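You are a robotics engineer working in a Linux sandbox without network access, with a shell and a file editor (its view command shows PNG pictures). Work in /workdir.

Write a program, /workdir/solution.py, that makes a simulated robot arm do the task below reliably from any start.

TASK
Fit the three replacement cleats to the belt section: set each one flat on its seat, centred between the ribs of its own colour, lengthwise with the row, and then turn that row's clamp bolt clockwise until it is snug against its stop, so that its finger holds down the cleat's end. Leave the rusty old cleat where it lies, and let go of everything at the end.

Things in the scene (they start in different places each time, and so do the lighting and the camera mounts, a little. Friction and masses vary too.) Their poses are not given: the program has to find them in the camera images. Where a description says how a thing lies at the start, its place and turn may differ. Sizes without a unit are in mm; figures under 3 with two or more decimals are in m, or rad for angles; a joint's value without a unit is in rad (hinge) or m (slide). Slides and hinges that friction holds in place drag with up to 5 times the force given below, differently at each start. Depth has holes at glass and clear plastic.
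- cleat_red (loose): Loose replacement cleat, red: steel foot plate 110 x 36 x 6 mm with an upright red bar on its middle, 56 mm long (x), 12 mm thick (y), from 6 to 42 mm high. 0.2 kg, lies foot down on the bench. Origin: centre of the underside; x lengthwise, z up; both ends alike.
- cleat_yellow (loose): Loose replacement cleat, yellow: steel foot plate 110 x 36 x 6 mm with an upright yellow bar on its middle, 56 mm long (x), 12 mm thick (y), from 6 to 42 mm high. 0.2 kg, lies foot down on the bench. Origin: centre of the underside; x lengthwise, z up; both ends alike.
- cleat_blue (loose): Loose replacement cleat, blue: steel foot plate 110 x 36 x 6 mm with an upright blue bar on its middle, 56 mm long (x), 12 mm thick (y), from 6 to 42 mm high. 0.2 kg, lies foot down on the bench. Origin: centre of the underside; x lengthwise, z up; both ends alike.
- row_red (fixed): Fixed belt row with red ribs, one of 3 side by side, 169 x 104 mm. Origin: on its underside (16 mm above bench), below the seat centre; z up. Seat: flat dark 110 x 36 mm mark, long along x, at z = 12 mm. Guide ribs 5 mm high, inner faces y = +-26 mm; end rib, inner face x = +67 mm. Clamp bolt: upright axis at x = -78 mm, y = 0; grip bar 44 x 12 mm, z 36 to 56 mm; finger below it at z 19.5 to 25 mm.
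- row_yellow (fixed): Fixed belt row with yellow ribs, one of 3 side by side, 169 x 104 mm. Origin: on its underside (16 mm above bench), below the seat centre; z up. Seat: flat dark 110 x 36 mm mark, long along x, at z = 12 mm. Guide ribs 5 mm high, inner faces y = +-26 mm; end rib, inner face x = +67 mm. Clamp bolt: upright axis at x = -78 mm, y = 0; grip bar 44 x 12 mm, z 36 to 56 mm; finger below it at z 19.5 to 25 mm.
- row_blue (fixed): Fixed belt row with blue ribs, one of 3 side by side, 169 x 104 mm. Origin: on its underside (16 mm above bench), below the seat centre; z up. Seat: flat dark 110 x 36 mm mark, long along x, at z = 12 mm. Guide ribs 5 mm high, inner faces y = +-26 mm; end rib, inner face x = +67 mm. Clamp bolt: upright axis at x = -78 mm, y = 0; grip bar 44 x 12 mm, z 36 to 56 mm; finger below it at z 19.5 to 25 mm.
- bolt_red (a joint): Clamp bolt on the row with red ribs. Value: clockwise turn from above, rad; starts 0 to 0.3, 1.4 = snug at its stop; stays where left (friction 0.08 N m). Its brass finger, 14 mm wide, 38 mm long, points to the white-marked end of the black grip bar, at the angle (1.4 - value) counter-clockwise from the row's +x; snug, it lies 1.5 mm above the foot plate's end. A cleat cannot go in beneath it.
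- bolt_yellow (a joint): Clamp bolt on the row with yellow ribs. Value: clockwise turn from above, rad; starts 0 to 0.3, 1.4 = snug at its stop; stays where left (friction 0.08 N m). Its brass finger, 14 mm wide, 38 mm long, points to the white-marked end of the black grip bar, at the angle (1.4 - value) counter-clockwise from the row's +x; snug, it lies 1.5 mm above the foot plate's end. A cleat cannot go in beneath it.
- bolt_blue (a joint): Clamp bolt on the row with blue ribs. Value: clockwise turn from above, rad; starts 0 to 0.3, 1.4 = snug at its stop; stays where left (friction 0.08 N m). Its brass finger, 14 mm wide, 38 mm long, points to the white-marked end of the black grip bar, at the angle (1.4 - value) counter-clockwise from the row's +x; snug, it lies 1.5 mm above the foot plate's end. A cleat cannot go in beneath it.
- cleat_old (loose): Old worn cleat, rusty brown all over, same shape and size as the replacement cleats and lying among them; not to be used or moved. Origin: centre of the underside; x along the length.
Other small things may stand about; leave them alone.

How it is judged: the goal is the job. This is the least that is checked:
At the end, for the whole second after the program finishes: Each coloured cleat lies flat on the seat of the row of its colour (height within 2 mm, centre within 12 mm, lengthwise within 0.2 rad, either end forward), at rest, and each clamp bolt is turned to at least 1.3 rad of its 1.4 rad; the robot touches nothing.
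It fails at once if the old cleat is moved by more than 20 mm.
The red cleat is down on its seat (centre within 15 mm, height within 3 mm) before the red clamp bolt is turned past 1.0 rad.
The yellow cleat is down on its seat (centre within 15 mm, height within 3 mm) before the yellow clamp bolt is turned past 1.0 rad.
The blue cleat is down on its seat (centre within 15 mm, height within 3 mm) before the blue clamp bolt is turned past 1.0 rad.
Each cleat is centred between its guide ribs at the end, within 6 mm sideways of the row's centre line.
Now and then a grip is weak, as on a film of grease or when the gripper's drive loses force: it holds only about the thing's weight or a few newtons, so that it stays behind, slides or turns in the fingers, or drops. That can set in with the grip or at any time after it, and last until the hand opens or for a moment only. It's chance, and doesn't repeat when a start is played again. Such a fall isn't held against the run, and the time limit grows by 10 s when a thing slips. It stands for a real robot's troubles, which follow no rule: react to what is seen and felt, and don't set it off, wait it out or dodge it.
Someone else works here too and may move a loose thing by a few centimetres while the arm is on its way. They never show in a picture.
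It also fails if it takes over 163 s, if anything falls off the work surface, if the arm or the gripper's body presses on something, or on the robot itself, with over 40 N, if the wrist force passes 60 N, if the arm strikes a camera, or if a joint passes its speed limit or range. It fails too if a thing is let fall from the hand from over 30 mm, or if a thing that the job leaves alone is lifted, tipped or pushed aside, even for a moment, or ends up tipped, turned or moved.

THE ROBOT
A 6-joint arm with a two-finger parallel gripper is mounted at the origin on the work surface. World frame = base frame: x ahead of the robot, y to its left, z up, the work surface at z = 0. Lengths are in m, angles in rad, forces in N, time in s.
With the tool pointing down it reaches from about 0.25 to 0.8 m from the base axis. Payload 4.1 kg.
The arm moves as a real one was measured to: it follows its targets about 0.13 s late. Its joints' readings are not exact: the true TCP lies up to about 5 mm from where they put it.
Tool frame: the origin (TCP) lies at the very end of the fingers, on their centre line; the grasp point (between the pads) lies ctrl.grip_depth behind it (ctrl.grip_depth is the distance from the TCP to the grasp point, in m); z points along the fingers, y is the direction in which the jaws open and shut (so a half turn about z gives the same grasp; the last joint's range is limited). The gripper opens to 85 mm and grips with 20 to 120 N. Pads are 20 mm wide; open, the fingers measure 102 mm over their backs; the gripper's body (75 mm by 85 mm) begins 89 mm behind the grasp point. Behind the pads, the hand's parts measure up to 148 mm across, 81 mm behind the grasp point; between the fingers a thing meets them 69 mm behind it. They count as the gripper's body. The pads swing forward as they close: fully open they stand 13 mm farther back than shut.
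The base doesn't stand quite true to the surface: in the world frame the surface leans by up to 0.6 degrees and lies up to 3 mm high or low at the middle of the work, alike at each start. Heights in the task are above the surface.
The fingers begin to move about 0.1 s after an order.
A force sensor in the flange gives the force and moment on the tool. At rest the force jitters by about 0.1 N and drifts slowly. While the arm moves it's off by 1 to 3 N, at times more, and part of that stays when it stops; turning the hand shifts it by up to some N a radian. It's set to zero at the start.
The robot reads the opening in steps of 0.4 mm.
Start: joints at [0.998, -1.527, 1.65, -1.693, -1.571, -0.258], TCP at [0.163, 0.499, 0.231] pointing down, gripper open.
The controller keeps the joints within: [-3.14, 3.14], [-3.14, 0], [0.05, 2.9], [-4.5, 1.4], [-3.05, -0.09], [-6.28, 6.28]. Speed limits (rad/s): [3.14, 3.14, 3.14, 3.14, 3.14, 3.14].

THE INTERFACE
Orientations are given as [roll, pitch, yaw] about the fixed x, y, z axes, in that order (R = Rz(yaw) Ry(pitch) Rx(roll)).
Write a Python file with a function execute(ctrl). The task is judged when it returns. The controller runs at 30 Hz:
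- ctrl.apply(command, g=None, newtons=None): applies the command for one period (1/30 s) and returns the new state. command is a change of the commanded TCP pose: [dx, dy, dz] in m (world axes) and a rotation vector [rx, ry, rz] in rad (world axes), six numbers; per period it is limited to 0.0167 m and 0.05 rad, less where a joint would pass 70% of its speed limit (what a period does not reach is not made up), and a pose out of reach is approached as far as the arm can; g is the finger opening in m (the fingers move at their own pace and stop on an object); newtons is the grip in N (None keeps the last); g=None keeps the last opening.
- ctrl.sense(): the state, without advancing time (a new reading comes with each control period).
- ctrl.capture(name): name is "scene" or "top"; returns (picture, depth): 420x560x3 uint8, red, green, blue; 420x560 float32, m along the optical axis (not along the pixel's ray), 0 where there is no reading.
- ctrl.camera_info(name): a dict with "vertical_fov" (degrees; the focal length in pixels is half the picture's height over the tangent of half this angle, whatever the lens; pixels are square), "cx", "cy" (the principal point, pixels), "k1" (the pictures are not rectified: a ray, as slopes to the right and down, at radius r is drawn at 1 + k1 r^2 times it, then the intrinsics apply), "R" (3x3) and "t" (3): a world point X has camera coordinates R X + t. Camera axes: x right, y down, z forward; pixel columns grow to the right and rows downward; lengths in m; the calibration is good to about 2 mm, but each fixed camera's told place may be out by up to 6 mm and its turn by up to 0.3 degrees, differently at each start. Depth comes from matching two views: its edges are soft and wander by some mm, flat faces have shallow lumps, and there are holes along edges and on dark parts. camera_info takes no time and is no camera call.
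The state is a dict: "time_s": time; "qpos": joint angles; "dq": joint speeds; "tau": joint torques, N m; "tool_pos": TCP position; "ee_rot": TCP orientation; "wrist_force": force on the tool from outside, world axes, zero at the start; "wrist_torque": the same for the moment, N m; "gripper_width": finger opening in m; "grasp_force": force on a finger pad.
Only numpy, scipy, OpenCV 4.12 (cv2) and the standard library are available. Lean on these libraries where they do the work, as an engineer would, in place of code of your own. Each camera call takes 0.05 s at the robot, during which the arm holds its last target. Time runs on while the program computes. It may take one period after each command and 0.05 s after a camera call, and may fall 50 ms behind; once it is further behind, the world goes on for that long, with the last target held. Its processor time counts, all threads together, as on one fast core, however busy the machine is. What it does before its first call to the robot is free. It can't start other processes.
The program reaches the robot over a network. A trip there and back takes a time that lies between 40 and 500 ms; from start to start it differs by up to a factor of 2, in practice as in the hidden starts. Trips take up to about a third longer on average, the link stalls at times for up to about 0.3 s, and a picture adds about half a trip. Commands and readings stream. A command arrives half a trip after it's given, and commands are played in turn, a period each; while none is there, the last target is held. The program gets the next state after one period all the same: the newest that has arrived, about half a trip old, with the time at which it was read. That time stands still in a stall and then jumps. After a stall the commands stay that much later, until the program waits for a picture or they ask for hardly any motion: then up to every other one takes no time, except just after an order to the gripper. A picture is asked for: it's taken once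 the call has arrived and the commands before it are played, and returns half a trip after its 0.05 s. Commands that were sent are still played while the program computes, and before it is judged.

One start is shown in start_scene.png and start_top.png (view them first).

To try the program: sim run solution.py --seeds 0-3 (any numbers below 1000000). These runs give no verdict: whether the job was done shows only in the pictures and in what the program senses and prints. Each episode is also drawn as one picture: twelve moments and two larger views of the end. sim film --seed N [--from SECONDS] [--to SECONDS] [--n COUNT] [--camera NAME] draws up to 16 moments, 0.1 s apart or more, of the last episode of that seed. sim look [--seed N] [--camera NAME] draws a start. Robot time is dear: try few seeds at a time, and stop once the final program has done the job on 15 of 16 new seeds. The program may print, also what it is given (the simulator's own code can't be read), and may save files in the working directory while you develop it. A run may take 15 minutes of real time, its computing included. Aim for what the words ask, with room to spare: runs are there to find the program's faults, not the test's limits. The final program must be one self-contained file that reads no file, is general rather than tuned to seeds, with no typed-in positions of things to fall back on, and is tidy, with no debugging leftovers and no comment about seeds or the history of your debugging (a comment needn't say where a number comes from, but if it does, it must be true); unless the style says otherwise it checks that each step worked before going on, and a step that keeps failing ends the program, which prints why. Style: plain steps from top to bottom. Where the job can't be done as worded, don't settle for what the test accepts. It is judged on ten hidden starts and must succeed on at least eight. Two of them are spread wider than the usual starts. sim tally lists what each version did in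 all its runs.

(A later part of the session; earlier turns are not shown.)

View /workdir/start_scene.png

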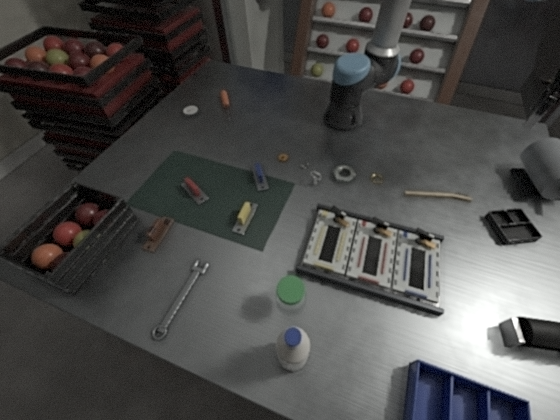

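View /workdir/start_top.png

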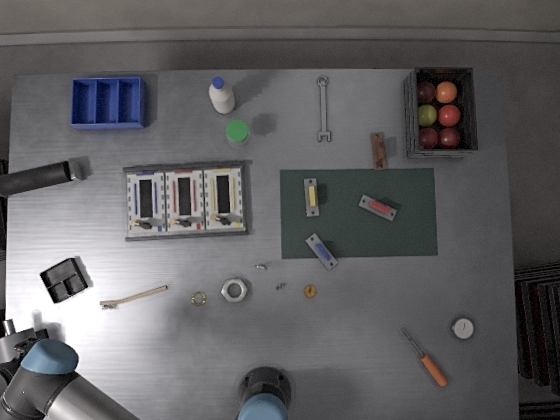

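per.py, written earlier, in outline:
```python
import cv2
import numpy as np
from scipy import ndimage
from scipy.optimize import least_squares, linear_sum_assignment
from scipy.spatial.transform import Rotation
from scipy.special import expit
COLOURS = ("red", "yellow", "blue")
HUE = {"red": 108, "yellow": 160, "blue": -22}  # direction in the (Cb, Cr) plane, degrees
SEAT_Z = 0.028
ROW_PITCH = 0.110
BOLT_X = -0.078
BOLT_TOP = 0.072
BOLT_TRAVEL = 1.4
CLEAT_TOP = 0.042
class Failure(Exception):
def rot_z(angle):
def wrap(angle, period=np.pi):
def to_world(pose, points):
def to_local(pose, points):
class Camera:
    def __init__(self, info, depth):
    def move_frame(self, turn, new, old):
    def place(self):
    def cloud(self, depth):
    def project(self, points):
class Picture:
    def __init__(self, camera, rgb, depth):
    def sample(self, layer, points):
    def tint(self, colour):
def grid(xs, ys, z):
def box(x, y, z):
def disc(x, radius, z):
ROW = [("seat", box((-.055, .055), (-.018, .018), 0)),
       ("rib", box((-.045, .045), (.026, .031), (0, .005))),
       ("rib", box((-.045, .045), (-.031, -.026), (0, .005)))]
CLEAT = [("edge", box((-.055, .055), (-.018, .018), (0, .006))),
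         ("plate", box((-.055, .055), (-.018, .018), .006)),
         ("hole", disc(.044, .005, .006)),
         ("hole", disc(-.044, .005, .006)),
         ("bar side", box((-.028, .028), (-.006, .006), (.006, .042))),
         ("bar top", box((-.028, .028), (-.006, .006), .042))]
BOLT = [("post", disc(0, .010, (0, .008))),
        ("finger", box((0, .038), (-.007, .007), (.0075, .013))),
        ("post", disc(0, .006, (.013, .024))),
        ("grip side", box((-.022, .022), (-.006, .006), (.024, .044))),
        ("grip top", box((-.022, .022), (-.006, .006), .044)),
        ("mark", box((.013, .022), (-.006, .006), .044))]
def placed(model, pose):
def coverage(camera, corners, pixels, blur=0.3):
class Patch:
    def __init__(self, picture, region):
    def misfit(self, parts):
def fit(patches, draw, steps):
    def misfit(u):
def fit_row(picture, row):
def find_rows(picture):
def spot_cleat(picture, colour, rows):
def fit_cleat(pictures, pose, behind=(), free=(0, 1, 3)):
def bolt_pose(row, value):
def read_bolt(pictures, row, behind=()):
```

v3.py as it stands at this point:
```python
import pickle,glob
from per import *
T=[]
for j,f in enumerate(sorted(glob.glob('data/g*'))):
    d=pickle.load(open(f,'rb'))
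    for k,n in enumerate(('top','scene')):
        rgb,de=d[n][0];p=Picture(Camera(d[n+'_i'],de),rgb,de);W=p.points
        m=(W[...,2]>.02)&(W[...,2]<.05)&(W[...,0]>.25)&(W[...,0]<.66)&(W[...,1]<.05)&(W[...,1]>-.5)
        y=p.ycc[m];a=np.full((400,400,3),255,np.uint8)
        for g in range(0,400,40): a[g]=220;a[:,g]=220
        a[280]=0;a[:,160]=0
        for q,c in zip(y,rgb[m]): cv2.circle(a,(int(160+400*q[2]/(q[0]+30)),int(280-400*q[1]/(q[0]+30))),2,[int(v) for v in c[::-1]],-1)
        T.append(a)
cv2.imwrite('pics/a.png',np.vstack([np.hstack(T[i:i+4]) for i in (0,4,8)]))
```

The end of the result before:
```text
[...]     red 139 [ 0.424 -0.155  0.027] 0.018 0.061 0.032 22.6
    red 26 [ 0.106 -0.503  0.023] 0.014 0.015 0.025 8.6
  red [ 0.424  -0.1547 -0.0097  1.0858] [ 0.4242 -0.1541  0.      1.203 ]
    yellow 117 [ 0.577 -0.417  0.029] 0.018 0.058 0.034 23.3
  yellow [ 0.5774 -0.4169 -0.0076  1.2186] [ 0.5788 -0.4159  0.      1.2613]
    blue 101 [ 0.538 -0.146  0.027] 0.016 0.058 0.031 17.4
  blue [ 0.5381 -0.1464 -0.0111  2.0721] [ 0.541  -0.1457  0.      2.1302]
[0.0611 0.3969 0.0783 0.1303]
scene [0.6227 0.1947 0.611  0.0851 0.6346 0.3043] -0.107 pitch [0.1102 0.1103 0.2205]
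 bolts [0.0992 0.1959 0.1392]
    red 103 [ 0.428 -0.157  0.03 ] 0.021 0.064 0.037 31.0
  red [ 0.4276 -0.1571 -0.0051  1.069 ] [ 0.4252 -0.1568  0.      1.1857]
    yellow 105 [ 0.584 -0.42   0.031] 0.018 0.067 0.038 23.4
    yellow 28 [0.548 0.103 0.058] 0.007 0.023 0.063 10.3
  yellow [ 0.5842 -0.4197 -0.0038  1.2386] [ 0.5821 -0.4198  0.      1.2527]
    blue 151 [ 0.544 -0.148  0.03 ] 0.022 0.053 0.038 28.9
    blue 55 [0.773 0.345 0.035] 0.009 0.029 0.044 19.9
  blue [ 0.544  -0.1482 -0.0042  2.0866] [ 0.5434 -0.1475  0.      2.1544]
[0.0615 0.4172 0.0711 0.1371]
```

```bash
cd /workdir; cat > ex_tail.py <<'E'
import pickle,os
np.set_printoptions(precision=4,suppress=True,linewidth=170)
def execute(ctrl):
    log=[];pics=[];tag=['']
    s=ctrl.sense();cmd=np.r_[s['tool_pos'],s['ee_rot'][2]]
    def step(p,g=None,n=None):
        d=p-cmd;s=ctrl.apply([*d[:3],0,0,d[3]],g,n);cmd[:]=p;log.append((tag[0],cmd.copy(),s));return s
    def move(p,v=.3,g=None):
        a=cmd.copy();p=np.array(p,float);T=max(np.linalg.norm((p-a)[:3])/v*1.6,abs(p[3]-a[3])/1.2*1.6,.4);n=int(T*30)+1
        for k in range(1,n+1): step(a+(p-a)*(1-np.cos(np.pi*k/n))/2,g)
    def wait(t,g=None,n=None):
        for _ in range(int(t*30)): s=step(cmd.copy(),g,n)
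        return s
    def snap(name):
        o={n:ctrl.capture(n) for n in('top','scene')};pics.append((name,cmd.copy(),wait(.04),o));return o
    o=snap('start');info={n:ctrl.camera_info(n) for n in o}
    cam=Camera(info['top'],o['top'][1]);p=Picture(cam,*o['top']);rows=find_rows(p)
    for c in COLOURS[:2]:
        q=spot_cleat(p,c,rows);q[2]=0;q=fit_cleat([p],q);r=rows[c]
        yaw=r[3]+wrap(q[3]-r[3]);tag[0]='go'
        move([*q[:2],.13,yaw],g=.055);wait(.3);snap('over');tag[0]='down'
        move([*q[:2],.02,yaw],.1);wait(.5);snap('at');tag[0]='close';s=wait(1.5,0,40);snap('closed');print(s['gripper_width'],s['grasp_force'],s['wrist_force'])
        tag[0]='lift';move([*q[:2],.11,yaw],.15);wait(.6);snap('lifted');tag[0]='carry'
        move([*r[:2],.11,r[3]]);wait(.5);snap('hover')
        move([*r[:2],.068,r[3]],.1);s=wait(.7);snap('low');f0=s['wrist_force'];tag[0]='touch'
        while cmd[2]>.035:
            s=step(cmd-[0,0,.0001,0])
            if s['wrist_force'][2]-f0[2]>6:break
        wait(1);snap('touch');tag[0]='open';wait(1,.04);snap('open');move(cmd+[0,0,.07,0],.15);wait(.3);snap('up')
    tag[0]='park';move([.2,.4,.23,1.2]);wait(.3);snap('park')
    pickle.dump((log,pics,info,rows),open('data/e%d.pkl'%len(os.listdir('data')),'wb'))
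E
cat per.py ex_tail.py > ex.py; sim run ex.py --seeds 1; ls data
```

```text
seed 1: ran (61.4 s, 0.52 s of it while the program computed)
  peaks (forces smoothed over 0.04 s; joint_speed as a share of its limit): {'wrist_N': 11.24, 'joint_speed': 0.3}
  printed:
    0.009412 41.99703812599182 [-3.9319  0.3734  2.975 ]
    0.009412 41.842902302742004 [-1.094  -0.6782  4.7769]
seed 1 drawn, picture: /workdir/pics/film_7_1.png
1 run
e6.pkl
g0_895.pkl
g1_888.pkl
g2_887.pkl
g3_891.pkl
g4_1936.pkl
g5_1939.pkl
```

```bash
cd /workdir; cat > v5.py <<'E'
import pickle,sys
from per import *
np.set_printoptions(precision=4,suppress=True,linewidth=170)
log,pics,info,rows=pickle.load(open('data/e6.pkl','rb'))
last=None;k=0
for t,c,s in log[:1100]:
    k=k+1 if t==last else 0;last=t
    if k%(3 if t in('close','open') else 8)==0: print(t,'%.2f'%s['time_s'],c[2].round(4),((s['tool_pos']-c[:3])*1000).round(1),s['wrist_force'].round(1),s['wrist_torque'].round(2),round(s['gripper_width'],4),round(s['grasp_force'],1))
out=[]
for n in('scene','top'):
  cam=Camera(info[n],pics[0][3][n][1]);T=[]
  for name,c,s,o in pics[1:]:
    if name in('closed','open','touch','park'):continue
    u,v=cam.project(np.r_[c[:2],min(c[2],.07)+.01]).astype(int)
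    im=cv2.resize(o[n][0][v-45:v+45,u-40:u+40,::-1],None,fx=4,fy=4,interpolation=cv2.INTER_CUBIC);cv2.putText(im,name,(5,20),0,.7,(0,255,0),2);T.append(im)
  out+=[np.hstack(T[:6]),np.hstack(T[6:12])]
cv2.imwrite('pics/a.png',np.vstack(out))
E
python3 v5.py
```

View /workdir/pics/a.png

View /workdir/pics/film_7_1.png

```text
 0.45 0.2312 [0. 0. 0.] [-0.   0.   0.2] [0. 0. 0.] 0.0854 0.0
go 0.92 0.2311 [-0.1  0.1  0. ] [ 0.  -0.1  0. ] [ 0. -0. -0.] 0.0854 0.0
go 1.20 0.2303 [-3.6  6.9  0.8] [-0.1  0.5 -0.1] [ 0.03  0.01 -0.01] 0.0746 0.0
go 1.47 0.228 [-9.5 18.1  2.2] [ 0.2  1.2 -0.6] [0.03 0.02 0.  ] 0.055 0.0
go 1.73 0.2244 [-15.4  29.5   3.6] [-0.5  1.3 -0.2] [0.03 0.01 0.01] 0.055 0.0
go 1.99 0.2195 [-21.4  41.    5.1] [-0.7  0.8  0.1] [0.04 0.02 0.01] 0.055 0.0
go 2.26 0.2136 [-26.3  50.6   6.3] [ 1.   1.6 -0.1] [0.02 0.01 0.01] 0.055 0.0
go 2.52 0.2068 [-30.4  58.6   7.3] [-1.4  1.5  1.3] [0.01 0.01 0.01] 0.055 0.0
go 2.80 0.1992 [-32.8  63.3   7.9] [-1.3 -0.3  1.7] [ 0.01  0.01 -0.  ] 0.055 0.0
go 3.06 0.1911 [-36.1  69.8   8.6] [-2.1 -0.9 -0.9] [0.01 0.01 0.01] 0.055 0.0
go 3.33 0.1827 [-37.4  72.6   8.9] [-2.1  0.7 -1. ] [-0.01  0.01  0.  ] 0.055 0.0
go 3.59 0.1742 [-37.8  73.4   9. ] [-2.2 -0.2 -2.1] [-0.02  0.02  0.01] 0.055 0.0
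go 3.87 0.166 [-36.   69.9   8.7] [-3.2  0.1 -1.4] [-0.02  0.02  0.  ] 0.055 0.0
go 4.13 0.1581 [-34.3  66.5   8.3] [-2.3  0.6  0.3] [-0.04  0.01  0.  ] 0.055 0.0
go 4.40 0.1508 [-31.7  61.2   7.7] [-3.3  0.7  2. ] [-0.04  0.01 -0.  ] 0.055 0.0
go 4.67 0.1444 [-28.2  54.2   6.8] [-2.2 -0.7 -1. ] [-0.02  0.01 -0.  ] 0.055 0.0
go 4.92 0.139 [-25.4  48.8   6.1] [-4.2  0.6 -0.6] [-0.04  0.01 -0.01] 0.055 0.0
go 5.19 0.1348 [-19.4  37.3   4.7] [-3.4  0.   1.2] [-0.05  0.02 -0.  ] 0.055 0.0
go 5.47 0.1319 [-13.2  25.3   3.1] [-4.1  0.5 -0. ] [-0.05  0.01 -0.01] 0.055 0.0
go 5.72 0.1303 [-7.6 14.5  1.8] [-4.1  1.  -0.3] [-0.04  0.01 -0.01] 0.055 0.0
go 6.00 0.13 [-1.5  2.9  0.3] [-5.1 -0.2  0.3] [-0.04  0.   -0.02] 0.055 0.0
down 6.73 0.1299 [-0.  -0.   0.1] [-4.8  1.  -0.1] [-0.01  0.04 -0.02] 0.055 0.0
down 7.01 0.1224 [ 0.  -0.   7.2] [-4.4  0.7  0.3] [-0.02  0.02 -0.01] 0.055 0.0
down 7.26 0.1044 [ 0. -0. 18.] [-4.2  0.2  0.1] [-0.01  0.03 -0.03] 0.055 0.0
down 7.52 0.0799 [ 0.1 -0.  26.3] [-4.4  0.4  1.2] [-0.03  0.02 -0.02] 0.055 0.0
down 7.81 0.0543 [ 0.1 -0.  25.5] [-4.5  1.   1.3] [-0.03  0.01 -0.02] 0.055 0.0
down 8.07 0.0333 [ 0.  -0.  21.1] [-4.9  1.5  0.8] [-0.02  0.02 -0.01] 0.055 0.0
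down 8.33 0.0215 [-0.   0.  12.6] [-4.1  0.3  0.2] [-0.02  0.02 -0.02] 0.055 0.0
down 8.61 0.02 [-0.   0.   2.1] [-4.1  1.2 -0.1] [-0.02  0.01 -0.02] 0.055 0.0
down 8.88 0.02 [-0.  0.  0.] [-4.2  0.6  0.6] [-0.02  0.02 -0.02] 0.055 0.0
close 9.53 0.02 [-0. -0.  0.] [-4.2  0.5  0.5] [-0.02  0.03 -0.02] 0.055 0.0
close 9.62 0.02 [-0. -0. -0.] [-4.1  0.8  0.5] [-0.02  0.02 -0.02] 0.055 0.0
close 9.72 0.02 [-0.  0.  0.] [-4.   0.6  0.5] [-0.03  0.01 -0.02] 0.055 0.0
close 9.82 0.02 [-0. -0.  0.] [-4.2  0.6  0.4] [-0.01  0.02 -0.02] 0.0427 0.0
close 9.92 0.02 [-0.  -0.1  0. ] [-4.5 -2.1  1.6] [-0.51  0.08 -0.02] 0.029 0.3
close 10.00 0.02 [ 0.  -0.1  0.1] [-4.4 -0.7  0.9] [-0.29  0.06 -0.04] 0.0167 0.2
close 10.12 0.02 [ 0.1 -0.1  0.3] [-4.   0.5  3.2] [-0.02  0.08 -0.03] 0.0094 42.0
close 10.22 0.02 [ 0.1 -0.1  0.3] [-3.8  0.5  2.7] [-0.02  0.08 -0.03] 0.0094 42.0
close 10.31 0.02 [ 0.1 -0.1  0.3] [-4.1  0.5  2.9] [-0.02  0.09 -0.02] 0.0094 42.0
close 10.43 0.02 [ 0.1 -0.1  0.3] [-3.9  0.5  3.1] [-0.02  0.08 -0.03] 0.0094 42.0
close 10.52 0.02 [ 0.1 -0.1  0.3] [-3.9  0.3  3.1] [-0.02  0.06 -0.01] 0.0094 42.0
close 10.62 0.02 [ 0.1 -0.1  0.3] [-3.8  0.6  3. ] [-0.02  0.08 -0.02] 0.0094 42.0
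close 10.71 0.02 [ 0.1 -0.1  0.3] [-3.8  0.5  2.9] [-0.02  0.08 -0.03] 0.0094 42.0
close 10.82 0.02 [ 0.1 -0.1  0.3] [-4.1  0.4  2.9] [-0.01  0.08 -0.03] 0.0094 42.0
close 10.92 0.02 [ 0.1 -0.1  0.3] [-3.9  0.4  2.8] [-0.02  0.08 -0.03] 0.0094 42.0
close 11.53 0.02 [ 0.1 -0.1  0.3] [-3.8  0.3  3. ] [-0.02  0.07 -0.03] 0.0094 42.0
lift 11.57 0.0203 [ 0.1 -0.1  0. ] [-3.9  0.3  2.7] [-0.02  0.08 -0.03] 0.0094 42.0
lift 11.82 0.0397 [ -0.2   0.1 -18.8] [-4.   0.4 -2.3] [-0.01  0.06 -0.03] 0.0094 41.5
lift 12.08 0.077 [ -0.2   0.1 -37.8] [-3.4  0.7 -4.2] [-0.02  0.04 -0.02] 0.0094 41.5
lift 12.37 0.1058 [ -0.   0. -28.] [-4.3  0.1 -2.6] [-0.02  0.06 -0.01] 0.0094 41.5
lift 12.63 0.11 [ 0.  -0.  -4.8] [-4.2  0.7 -0.8] [-0.01  0.05 -0.03] 0.0094 41.5
lift 12.89 0.11 [-0.1  0.1 -0.3] [-3.9  0.5 -2.5] [-0.01  0.04 -0.02] 0.0094 41.5
carry 13.66 0.11 [-0.1 -0.1 -0.2] [-4.   0.6 -2.4] [-0.01  0.05 -0.03] 0.0094 41.5
carry 13.93 0.11 [ -1.2 -14.1  -0.2] [-4.2  0.4 -2.7] [-0.07  0.06 -0.02] 0.0094 41.5
carry 14.19 0.11 [ -3.1 -37.   -0.3] [-2.6 -0.9 -0.4] [-0.09  0.05 -0.02] 0.0094 41.6
carry 14.47 0.11 [ -4.5 -55.6  -0.3] [-4.2  1.6 -2.4] [-0.08  0.04 -0.03] 0.0094 41.6
carry 14.73 0.11 [ -5.5 -70.   -0.2] [-4.9 -0.3 -1.7] [-0.07  0.04 -0.02] 0.0094 41.6
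carry 14.98 0.11 [ -6.4 -82.7  -0.2] [-3.6 -1.3 -0.8] [-0.05  0.04 -0.02] 0.0094 41.6
carry 15.27 0.11 [ -6.1 -79.4  -0.2] [-4.4  1.5 -1.8] [-0.02  0.04 -0.02] 0.0094 41.6
carry 15.53 0.11 [ -5.7 -73.7  -0.2] [-3.9  0.6 -1.9] [ 0.    0.03 -0.01] 0.0094 41.5
carry 15.80 0.11 [ -5.1 -65.3  -0.2] [-3.  -0.7 -3.4] [-0.08  0.04 -0.02] 0.0094 41.5
carry 16.07 0.11 [ -3.8 -48.4  -0.2] [-3.9 -0.9 -3.6] [0.03 0.03 0.  ] 0.0094 41.6
carry 16.33 0.11 [ -2.1 -24.9  -0.2] [-2.8 -0.4 -1.4] [ 0.05  0.02 -0.02] 0.0094 41.5
carry 16.59 0.11 [-0.5 -4.  -0.2] [-3.2  0.3 -2. ] [ 0.07  0.03 -0.02] 0.0094 41.5
carry 16.87 0.11 [-0.2 -0.1 -0.2] [-3.  -0.7 -2. ] [-0.01  0.03 -0.02] 0.0094 41.5
carry 17.62 0.1044 [-0.1 -0.   5.4] [-3.2 -0.6 -2. ] [-0.01  0.02 -0.02] 0.0094 41.5
carry 17.89 0.0813 [-0.   0.  23.1] [-2.4  0.5 -0.8] [-0.02  0.03  0.  ] 0.0094 41.6
carry 18.16 0.068 [-0.1  0.  14.7] [-2.9 -0.1 -1.5] [-0.02  0.01  0.  ] 0.0094 41.5
carry 18.43 0.068 [-0.3 -0.   0.5] [-3.2 -0.  -1.8] [-0.01  0.02  0.  ] 0.0094 41.5
carry 18.68 0.068 [-0.2 -0.  -0.2] [-3.  -0.2 -1.6] [-0.02  0.02 -0.01] 0.0094 41.5
touch 19.44 0.0679 [-0.2 -0.  -0.1] [-3.  -0.1 -1.9] [-0.01  0.02 -0.01] 0.0094 41.5
touch 19.71 0.0671 [-0.1 -0.   0.5] [-3.4 -0.5 -1.6] [-0.02  0.02 -0.01] 0.0094 41.5
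touch 19.96 0.0663 [-0.2 -0.   0.6] [-3.2 -0.4 -1.6] [-0.02  0.03 -0.01] 0.0094 41.5
touch 20.24 0.0655 [-0.1 -0.   0.6] [-3.2 -0.4 -1.9] [-0.01  0.03 -0.01] 0.0094 41.5
touch 20.48 0.0647 [-0.2 -0.   0.7] [-2.9 -0.4 -2.2] [-0.01  0.02 -0.  ] 0.0094 41.5
touch 20.77 0.0639 [-0.2 -0.   0.6] [-3.1 -0.6 -1.3] [-0.01  0.02 -0.02] 0.0094 41.5
touch 21.04 0.0631 [-0.2 -0.   0.6] [-3.2 -0.6 -1.4] [-0.01  0.02 -0.02] 0.0094 41.5
touch 21.31 0.0623 [-0.2 -0.   0.6] [-2.7 -0.4 -1.6] [-0.01  0.02  0.  ] 0.0094 41.5
touch 21.57 0.0615 [-0.2 -0.   0.6] [-2.9 -0.4 -1.4] [-0.02  0.01 -0.  ] 0.0094 41.5
touch 21.83 0.0607 [-0.2 -0.   0.6] [-2.7 -0.  -1.1] [-0.01  0.01 -0.  ] 0.0094 41.5
touch 22.08 0.0599 [-0.2 -0.   0.7] [-2.8 -0.1 -1.6] [-0.01  0.03 -0.01] 0.0094 41.5
touch 22.38 0.0591 [-0.2 -0.   0.6] [-3.  -0.5 -1.3] [-0.02  0.01 -0.01] 0.0094 41.5
touch 22.63 0.0583 [-0.2 -0.   0.6] [-3.2 -0.2 -1.2] [-0.01  0.02  0.01] 0.0094 41.5
touch 22.91 0.0575 [-0.2 -0.   0.6] [-2.6  0.2 -1.3] [-0.01  0.01 -0.01] 0.0094 41.5
touch 23.18 0.0567 [-0.2 -0.   0.6] [-2.8  0.2 -1.3] [-0.01  0.   -0.  ] 0.0094 41.5
touch 23.43 0.0559 [-0.2 -0.   0.6] [-2.8  0.2 -1.3] [-0.01  0.02 -0.  ] 0.0094 41.5
touch 23.71 0.0551 [-0.2 -0.   0.6] [-2.5  0.  -1.6] [-0.01  0.   -0.  ] 0.0094 41.5
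touch 23.98 0.0543 [-0.2 -0.   0.6] [-2.4  0.  -1.6] [-0.02  0.02 -0.  ] 0.0094 41.5
touch 24.23 0.0535 [-0.2 -0.   0.6] [-3.  -0.  -1.5] [-0.03  0.01  0.  ] 0.0094 41.5
touch 24.51 0.0527 [-0.2 -0.   0.6] [-2.7  0.1 -1.8] [-0.01  0.02  0.01] 0.0094 41.5
touch 24.77 0.0519 [-0.2 -0.   0.6] [-2.6 -0.  -1.6] [-0.02  0.01 -0.  ] 0.0094 41.5
touch 25.03 0.0511 [-0.1 -0.   0.7] [-3.  -0.3  0.1] [-0.02  0.07  0.  ] 0.0094 41.7
touch 25.30 0.0505 [ 0.2 -0.   1.1] [-4.5 -0.6  6.5] [-0.09  0.49  0.02] 0.0094 42.3
touch 25.57 0.0505 [0.4 0.  1. ] [-5.8 -0.9 10.8] [-0.11  0.86  0.02] 0.0094 42.8
touch 25.84 0.0505 [0.4 0.  1. ] [-5.7 -0.9 10.8] [-0.13  0.9   0.03] 0.0094 42.8
touch 26.11 0.0505 [0.4 0.  1. ] [-5.9 -1.  10.9] [-0.12  0.89  0.03] 0.0094 42.8
open 26.80 0.0505 [0.4 0.  1. ] [-6.  -1.1 11. ] [-0.12  0.9   0.02] 0.0094 42.8
open 26.80 0.0505 [0.4 0.  1. ] [-6.  -1.1 11. ] [-0.12  0.9   0.02] 0.0094 42.8
open 27.01 0.0505 [0.4 0.  1. ] [-5.9 -0.8 11. ] [-0.12  0.91  0.02] 0.0094 42.8
open 27.11 0.0505 [0.4 0.  1. ] [-5.9 -1.  10.9] [-0.13  0.9   0.02] 0.0094 42.8
open 27.20 0.0505 [0.1 0.  0.2] [-2.8 -0.2  0.2] [-0.02  0.01  0.  ] 0.0217 0.0
open 27.30 0.0505 [-0.  0.  0.] [-2.8 -0.1  0.1] [-0.02  0.02 -0.01] 0.0366 0.0
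open 27.39 0.0505 [0. 0. 0.] [-2.9 -0.1  0.1] [-0.02  0.01 -0.01] 0.0398 0.0
open 27.50 0.0505 [-0.  0.  0.] [-3.1 -0.1  0.1] [-0.01  0.02 -0.  ] 0.0398 0.0
open 27.61 0.0505 [ 0. -0.  0.] [-2.7 -0.2  0. ] [-0.01  0.   -0.01] 0.0398 0.0
open 27.71 0.0505 [-0.  0.  0.] [-2.7 -0.1  0. ] [-0.01  0.   -0.01] 0.0398 0.0
open 28.28 0.0505 [-0.  0. -0.] [-2.7 -0.1  0.1] [-0.02  0.01 -0.01] 0.0398 0.0
open 28.35 0.0534 [-0.   0.  -2.9] [-2.8 -0.1  0.1] [-0.01  0.01 -0.01] 0.0398 0.0
open 28.48 0.0616 [ -0.   -0.  -11.1] [-2.7 -0.2  0.1] [-0.    0.01 -0.01] 0.0398 0.0
open 28.60 0.0738 [ -0.1  -0.  -22.8] [-2.6 -0.6 -0.3] [-0.01  0.02 -0.01] 0.0398 0.0
open 28.70 0.0879 [ -0.2  -0.  -33.4] [-3.  -0.5 -1.4] [-0.01  0.02 -0.02] 0.0398 0.0
open 28.79 0.1016 [ -0.1  -0.  -39.9] [-2.4  0.1 -0.1] [-0.01  0.01 -0.01] 0.0398 0.0
open 28.90 0.1126 [ -0.    0.  -38.3] [-2.7 -0.5 -0.2] [-0.01  0.02 -0.  ] 0.0398 0.0
open 29.00 0.1192 [  0.1   0.  -31.2] [-1.9  0.6  0.6] [0.   0.01 0.  ] 0.0398 0.0
open 29.09 0.1205 [  0.1   0.  -20.3] [-2.8 -0.7 -1.1] [-0.01  0.02  0.01] 0.0398 0.0
open 29.20 0.1205 [ 0.2  0.  -8.7] [-3.3 -0.2  0. ] [-0.02  0.02  0.  ] 0.0398 0.0
open 29.28 0.1205 [ 0.2  0.  -3.1] [-3.3 -0.2  0.3] [-0.01  0.02  0.  ] 0.0398 0.0
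open 29.89 0.1205 [-0. -0.  0.] [-2.7 -0.3  0.1] [-0.02  0.02 -0.01] 0.0398 0.0
go 29.95 0.1205 [0.1 0.2 0. ] [-2.6 -0.1 -0.3] [-0.01  0.02 -0.  ] 0.0398 0.0
go 30.22 0.1208 [ 6.7 13.4 -0.3] [-2.4  0.8 -0.4] [ 0.03 -0.    0.01] 0.0485 0.0
go 30.48 0.1216 [16.7 33.6 -0.8] [-1.8  0.8  0.3] [ 0.05 -0.02  0.  ] 0.055 0.0
go 30.73 0.1228 [27.2 54.3 -1.2] [-3.2  1.1 -0.1] [ 0.05 -0.02 -0.  ] 0.055 0.0
go 31.02 0.1242 [32.  63.6 -1.3] [-2.3 -1.4 -1.4] [ 0.01  0.   -0.01] 0.055 0.0
go 31.27 0.1257 [35.9 71.  -1.5] [-0.9 -0.7  1.8] [-0.12  0.02 -0.  ] 0.055 0.0
go 31.55 0.1272 [34.8 68.9 -1.4] [-1.9  0.4  0.2] [-0.01  0.01  0.01] 0.055 0.0
go 31.81 0.1285 [31.2 61.7 -1.3] [-2.9 -1.  -0. ] [-0.04  0.01  0.02] 0.055 0.0
go 32.08 0.1294 [22.3 44.1 -0.9] [-1.5 -0.4 -2.1] [-0.06  0.03  0.01] 0.055 0.0
go 32.35 0.1299 [12.1 23.9 -0.5] [-2.3 -0.1  0.8] [-0.07  0.03  0.01] 0.055 0.0
go 32.62 0.13 [ 2.   4.  -0.1] [-1.4 -0.5  0. ] [-0.08  0.03  0.01] 0.055 0.0
down 33.34 0.1299 [-0.   0.   0.1] [-1.  -0.   0.3] [-0.03  0.01 -0.  ] 0.055 0.0
down 33.62 0.1224 [ 0.  -0.   7.2] [-1.1 -0.1  0.4] [-0.03  0.01 -0.01] 0.055 0.0
down 33.88 0.1044 [ 0.  -0.  17.6] [-1.3 -0.5  1.2] [-0.02  0.01  0.01] 0.055 0.0
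down 34.13 0.0799 [ 0.1 -0.1 25.2] [-1.2 -0.8  0.2] [-0.01  0.    0.01] 0.055 0.0
down 34.41 0.0543 [ 0.1 -0.1 26.9] [-1.9 -0.1 -0.2] [-0.02  0.01  0.01] 0.055 0.0
down 34.68 0.0333 [ 0.  -0.  21.8] [-1.  -1.   0.6] [-0.02  0.   -0.  ] 0.055 0.0
down 34.93 0.0215 [-0.   0.  13.7] [-0.9 -1.5  0.9] [-0.02 -0.    0.01] 0.055 0.0
down 35.21 0.02 [-0.   0.   2.3] [-1.3 -0.5  0.1] [-0.02  0.   -0.01] 0.055 0.0
down 35.48 0.02 [-0.  0.  0.] [-1.3 -0.6  0.5] [-0.02  0.01 -0.01] 0.055 0.0
close 36.15 0.02 [-0. -0.  0.] [-1.4 -0.6  0.4] [-0.01  0.    0.01] 0.055 0.0
close 36.25 0.02 [-0.  0. -0.] [-1.4 -0.6  0.4] [-0.03  0.02  0.01] 0.055 0.0
close 36.36 0.02 [-0.  0. -0.] [-1.5 -0.5  0.5] [-0.03  0.01  0.01] 0.055 0.0
close 36.46 0.02 [-0.  0.  0.] [-1.5 -0.7  0.6] [-0.02 -0.    0.01] 0.0427 0.0
close 36.56 0.02 [ 0.1 -0.1  0.1] [-1.4 -0.7  0.5] [-0.07  0.    0.01] 0.0279 0.0
close 36.65 0.02 [ 0.1 -0.1  0.1] [-0.8 -0.8  0.7] [-0.11 -0.09 -0.01] 0.0141 0.1
close 36.74 0.02 [ 0.2 -0.2  0.3] [-1.3 -0.6  4.7] [ 0.11  0.14 -0.  ] 0.0094 41.8
close 36.85 0.02 [ 0.2 -0.2  0.2] [-1.2 -0.4  4.8] [ 0.1   0.12 -0.  ] 0.0094 41.8
close 36.96 0.02 [ 0.2 -0.2  0.2] [-1.2 -0.4  4.9] [ 0.11  0.12 -0.01] 0.0094 41.8
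close 37.05 0.02 [ 0.2 -0.2  0.2] [-1.3 -0.5  4.8] [ 0.1   0.12 -0.01] 0.0094 41.8
close 37.16 0.02 [ 0.2 -0.1  0.2] [-1.5 -0.5  4.9] [0.1  0.13 0.01] 0.0094 41.8
close 37.26 0.02 [ 0.2 -0.2  0.2] [-1.5 -0.4  4.7] [ 0.12  0.12 -0.01] 0.0094 41.8
close 37.33 0.02 [ 0.2 -0.2  0.2] [-1.3 -0.5  4.6] [ 0.11  0.12 -0.  ] 0.0094 41.8
close 37.46 0.02 [ 0.2 -0.2  0.3] [-1.2 -0.5  4.8] [ 0.11  0.13 -0.01] 0.0094 41.8
close 37.55 0.02 [ 0.2 -0.1  0.2] [-1.3 -0.5  4.7] [ 0.1   0.13 -0.01] 0.0094 41.8
close 38.17 0.02 [ 0.2 -0.1  0.2] [-1.5 -0.5  4.9] [ 0.11  0.12 -0.01] 0.0094 41.8
lift 38.21 0.0203 [ 0.2 -0.2 -0. ] [-1.2 -0.7  4.8] [ 0.11  0.13 -0.  ] 0.0094 41.8
lift 38.48 0.0397 [ -0.1   0.1 -19. ] [-0.9 -0.4 -1.5] [-0.01  0.01  0.  ] 0.0094 41.3
lift 38.74 0.077 [ -0.1   0.1 -37.7] [-1.2 -0.6 -1.6] [-0.03  0.01  0.01] 0.0094 41.3
lift 39.02 0.1058 [  0.   -0.1 -29.1] [-2.4  0.8 -1.1] [-0.02  0.01 -0.  ] 0.0094 41.3
lift 39.28 0.11 [ 0.1 -0.1 -5.2] [-1.6 -0.5 -1. ] [-0.02  0.01 -0.01] 0.0094 41.3
lift 39.55 0.11 [-0.1  0.  -0.2] [-1.3 -0.2 -1.2] [-0.03  0.01 -0.  ] 0.0094 41.3
carry 40.34 0.11 [-0.1 -0.1 -0.1] [-1.2 -0.3 -1.4] [-0.01  0.01  0.01] 0.0094 41.3
carry 40.60 0.11 [ -2.8 -10.6  -0.1] [-1.  -0.5 -1.6] [-0.05  0.01  0.01] 0.0094 41.3
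carry 40.87 0.11 [ -7.4 -28.5  -0.1] [-1.3 -1.1 -0.7] [-0.08  0.01  0.  ] 0.0094 41.3
carry 41.13 0.11 [-11.6 -45.1  -0.1] [-0.4 -1.2 -0.7] [-0.06  0.02 -0.01] 0.0094 41.3
carry 41.41 0.11 [-14.7 -57.6  -0.1] [-2.4 -1.1  0.2] [-0.06  0.02 -0.  ] 0.0094 41.3
carry 41.67 0.11 [-18.7 -73.2  -0.1] [-1.9  0.3 -2.4] [ 0.09 -0.01 -0.01] 0.0094 41.3
carry 41.94 0.11 [-23.8 -94.1  -0.1] [-1.8 -0.7 -0.4] [-0.05 -0.   -0.  ] 0.0094 41.3
carry 42.20 0.11 [ -25.4 -100.7   -0. ] [-2.1 -2.  -0.8] [-0.03  0.01 -0.01] 0.0094 41.3
carry 42.46 0.11 [ -25.7 -101.8    0. ] [-1.7 -1.9 -1.8] [-0.02 -0.   -0.  ] 0.0094 41.3
carry 42.73 0.11 [-23.3 -92.7   0. ] [-2.6  0.   0.9] [-0. -0. -0.] 0.0094 41.3
carry 43.00 0.11 [-20.4 -80.8   0. ] [-2.1 -2.3 -1.4] [ 0.01 -0.01 -0.  ] 0.0094 41.3
carry 43.27 0.11 [-15.9 -62.7  -0.1] [-2.  -1.5 -1.3] [ 0.02 -0.02 -0.01] 0.0094 41.3
carry 43.53 0.11 [-11.3 -44.6  -0.1] [-5.3  0.4 -0.9] [ 0.03 -0.02 -0.02] 0.0094 41.3
carry 43.81 0.11 [ -5.5 -21.4  -0.2] [-1.8 -1.1 -0.8] [ 0.04 -0.03 -0.01] 0.0094 41.3
carry 44.07 0.11 [-1.1 -3.8 -0.2] [-3.1 -0.4 -0.9] [ 0.04 -0.01 -0.01] 0.0094 41.3
```

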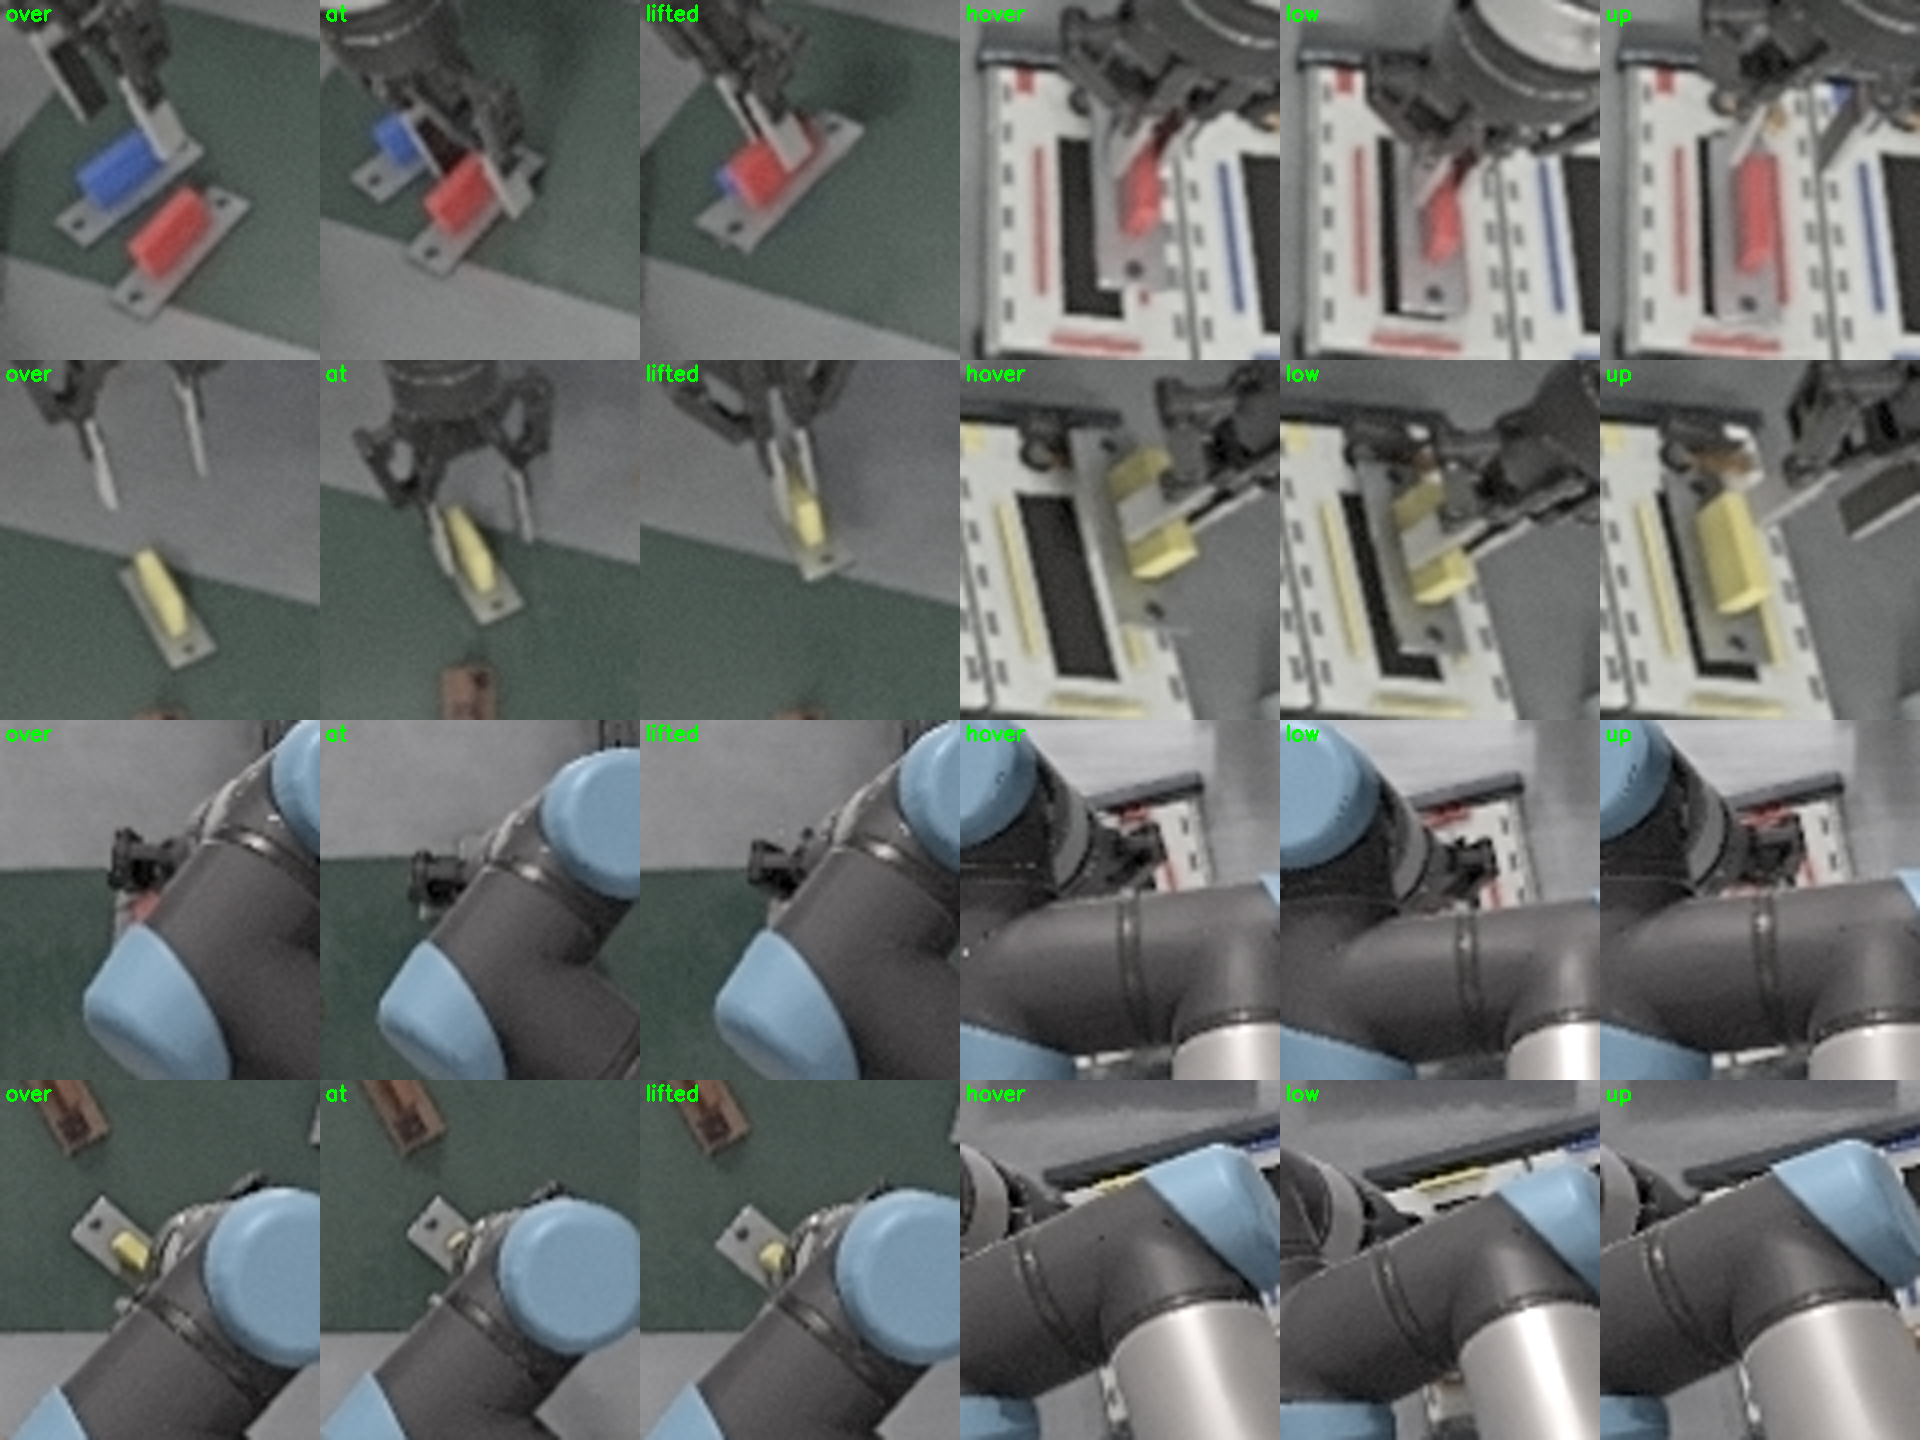

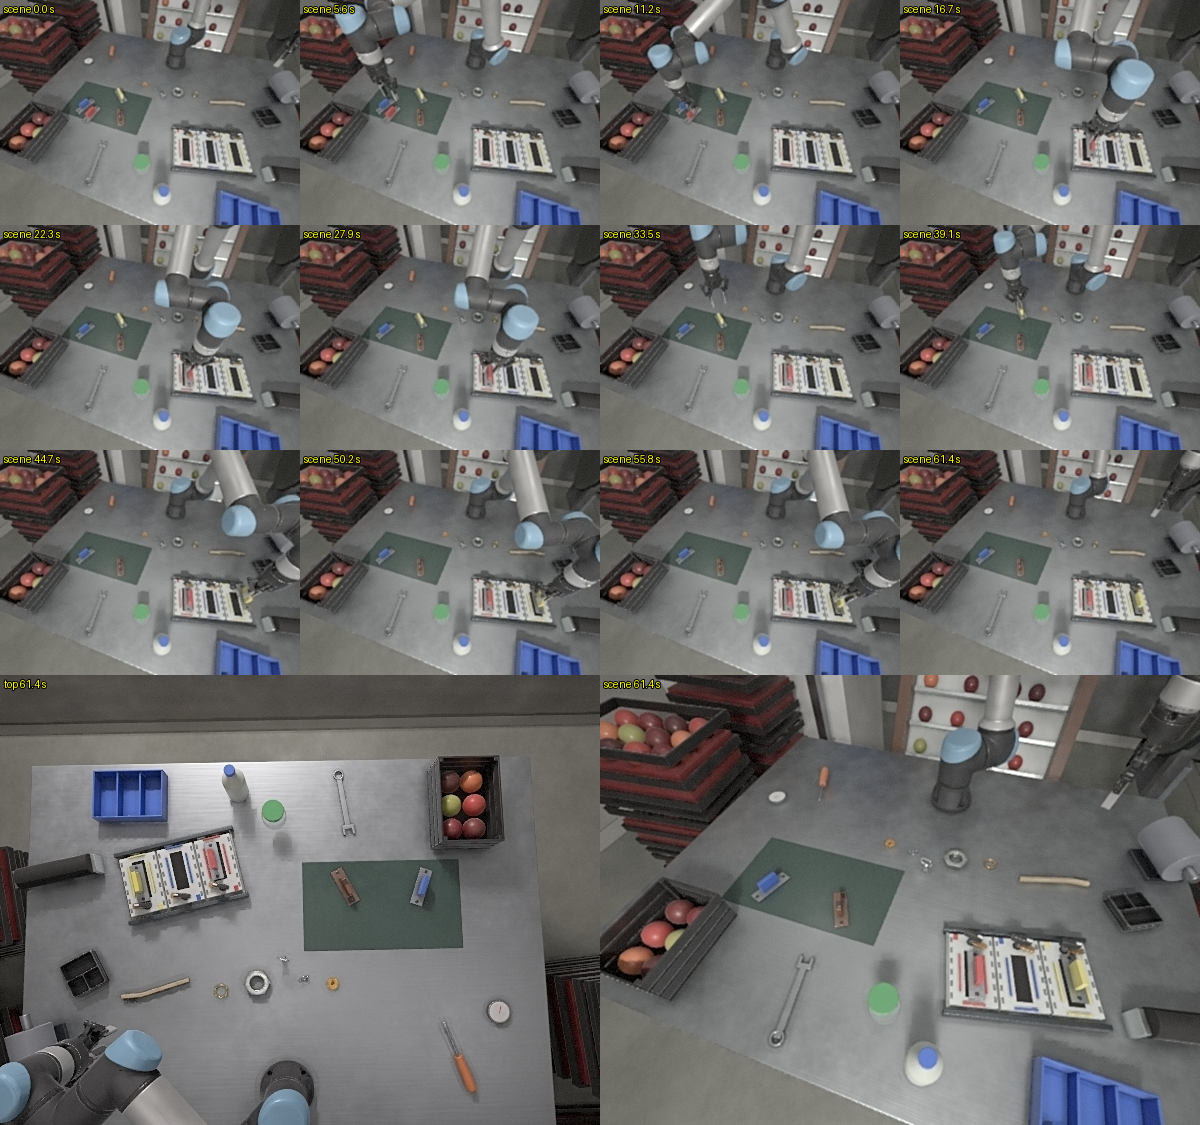

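```bash
cd /workdir; cat > v6.py <<'E'
import pickle,sys
from per import *
np.set_printoptions(precision=4,suppress=True,linewidth=170)
log,pics,info,rows=pickle.load(open('data/e6.pkl','rb'))
cam=Camera(info['scene'],pics[0][3]['scene'][1]);T=[];U=[]
for name,c,s,o in pics:
    p=Picture(cam,*o['scene']);print(name,c,np.median(p.ycc[300:400,20:200,0]))
    if name not in('hover','low','touch'):continue
    u,v=cam.project(np.r_[c[:2],c[2]-.01]).astype(int)
    T.append(cv2.resize(o['scene'][0][v-35:v+35,u-26:u+26,::-1],None,fx=6,fy=6,interpolation=cv2.INTER_CUBIC))
    h=cv2.applyColorMap(np.clip((p.height-(c[2]-.05))/.1*255,0,255).astype(np.uint8),cv2.COLORMAP_TURBO)
    U.append(cv2.resize(h[v-35:v+35,u-26:u+26],None,fx=6,fy=6,interpolation=cv2.INTER_NEAREST))
p=Picture(Camera(info['top'],pics[0][3]['top'][1]),*pics[0][3]['top'])
h=cv2.applyColorMap(np.clip(p.height/.2*255,0,255).astype(np.uint8),cv2.COLORMAP_TURBO)
q=Picture(p.camera,*pics[-1][3]['top']);z=cv2.resize(pics[-1][3]['top'][0][140:280,100:287,::-1],(752,560),interpolation=cv2.INTER_CUBIC)
cv2.imwrite('pics/a.png',np.vstack([np.hstack(T),np.hstack(U),np.hstack([cv2.resize(h,(1120,840))[80:640],z])]))
E
python3 v6.py
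```

View /workdir/pics/a.png

```text
start [0.1626 0.4992 0.2312 1.256 ] 120.63047
over [ 0.5947 -0.3244  0.13   -0.1734] 120.40328
at [ 0.5947 -0.3244  0.02   -0.1734] 119.13998
closed [ 0.5947 -0.3244  0.02   -0.1734] 119.304146
lifted [ 0.5947 -0.3244  0.11   -0.1734] 120.2139
hover [0.6364 0.197  0.11   0.2243] 120.82057
low [0.6364 0.197  0.068  0.2243] 120.32781
touch [0.6364 0.197  0.0505 0.2243] 120.604164
open [0.6364 0.197  0.0505 0.2243] 120.71858
up [0.6364 0.197  0.1205 0.2243] 120.71658
over [ 0.4231 -0.2314  0.13    0.8393] 121.63047
at [ 0.4231 -0.2314  0.02    0.8393] 121.442474
closed [ 0.4231 -0.2314  0.02    0.8393] 121.442474
lifted [ 0.4231 -0.2314  0.11    0.8393] 121.63047
hover [0.5877 0.4106 0.11   0.2243] 122.02645
low [0.5877 0.4106 0.068  0.2243] 120.664055
touch [0.5877 0.4106 0.0515 0.2243] 120.38544
open [0.5877 0.4106 0.0515 0.2243] 120.38544
up [0.5877 0.4106 0.1215 0.2243] 121.442474
park [0.2  0.4  0.23 1.2 ] 120.63047
```

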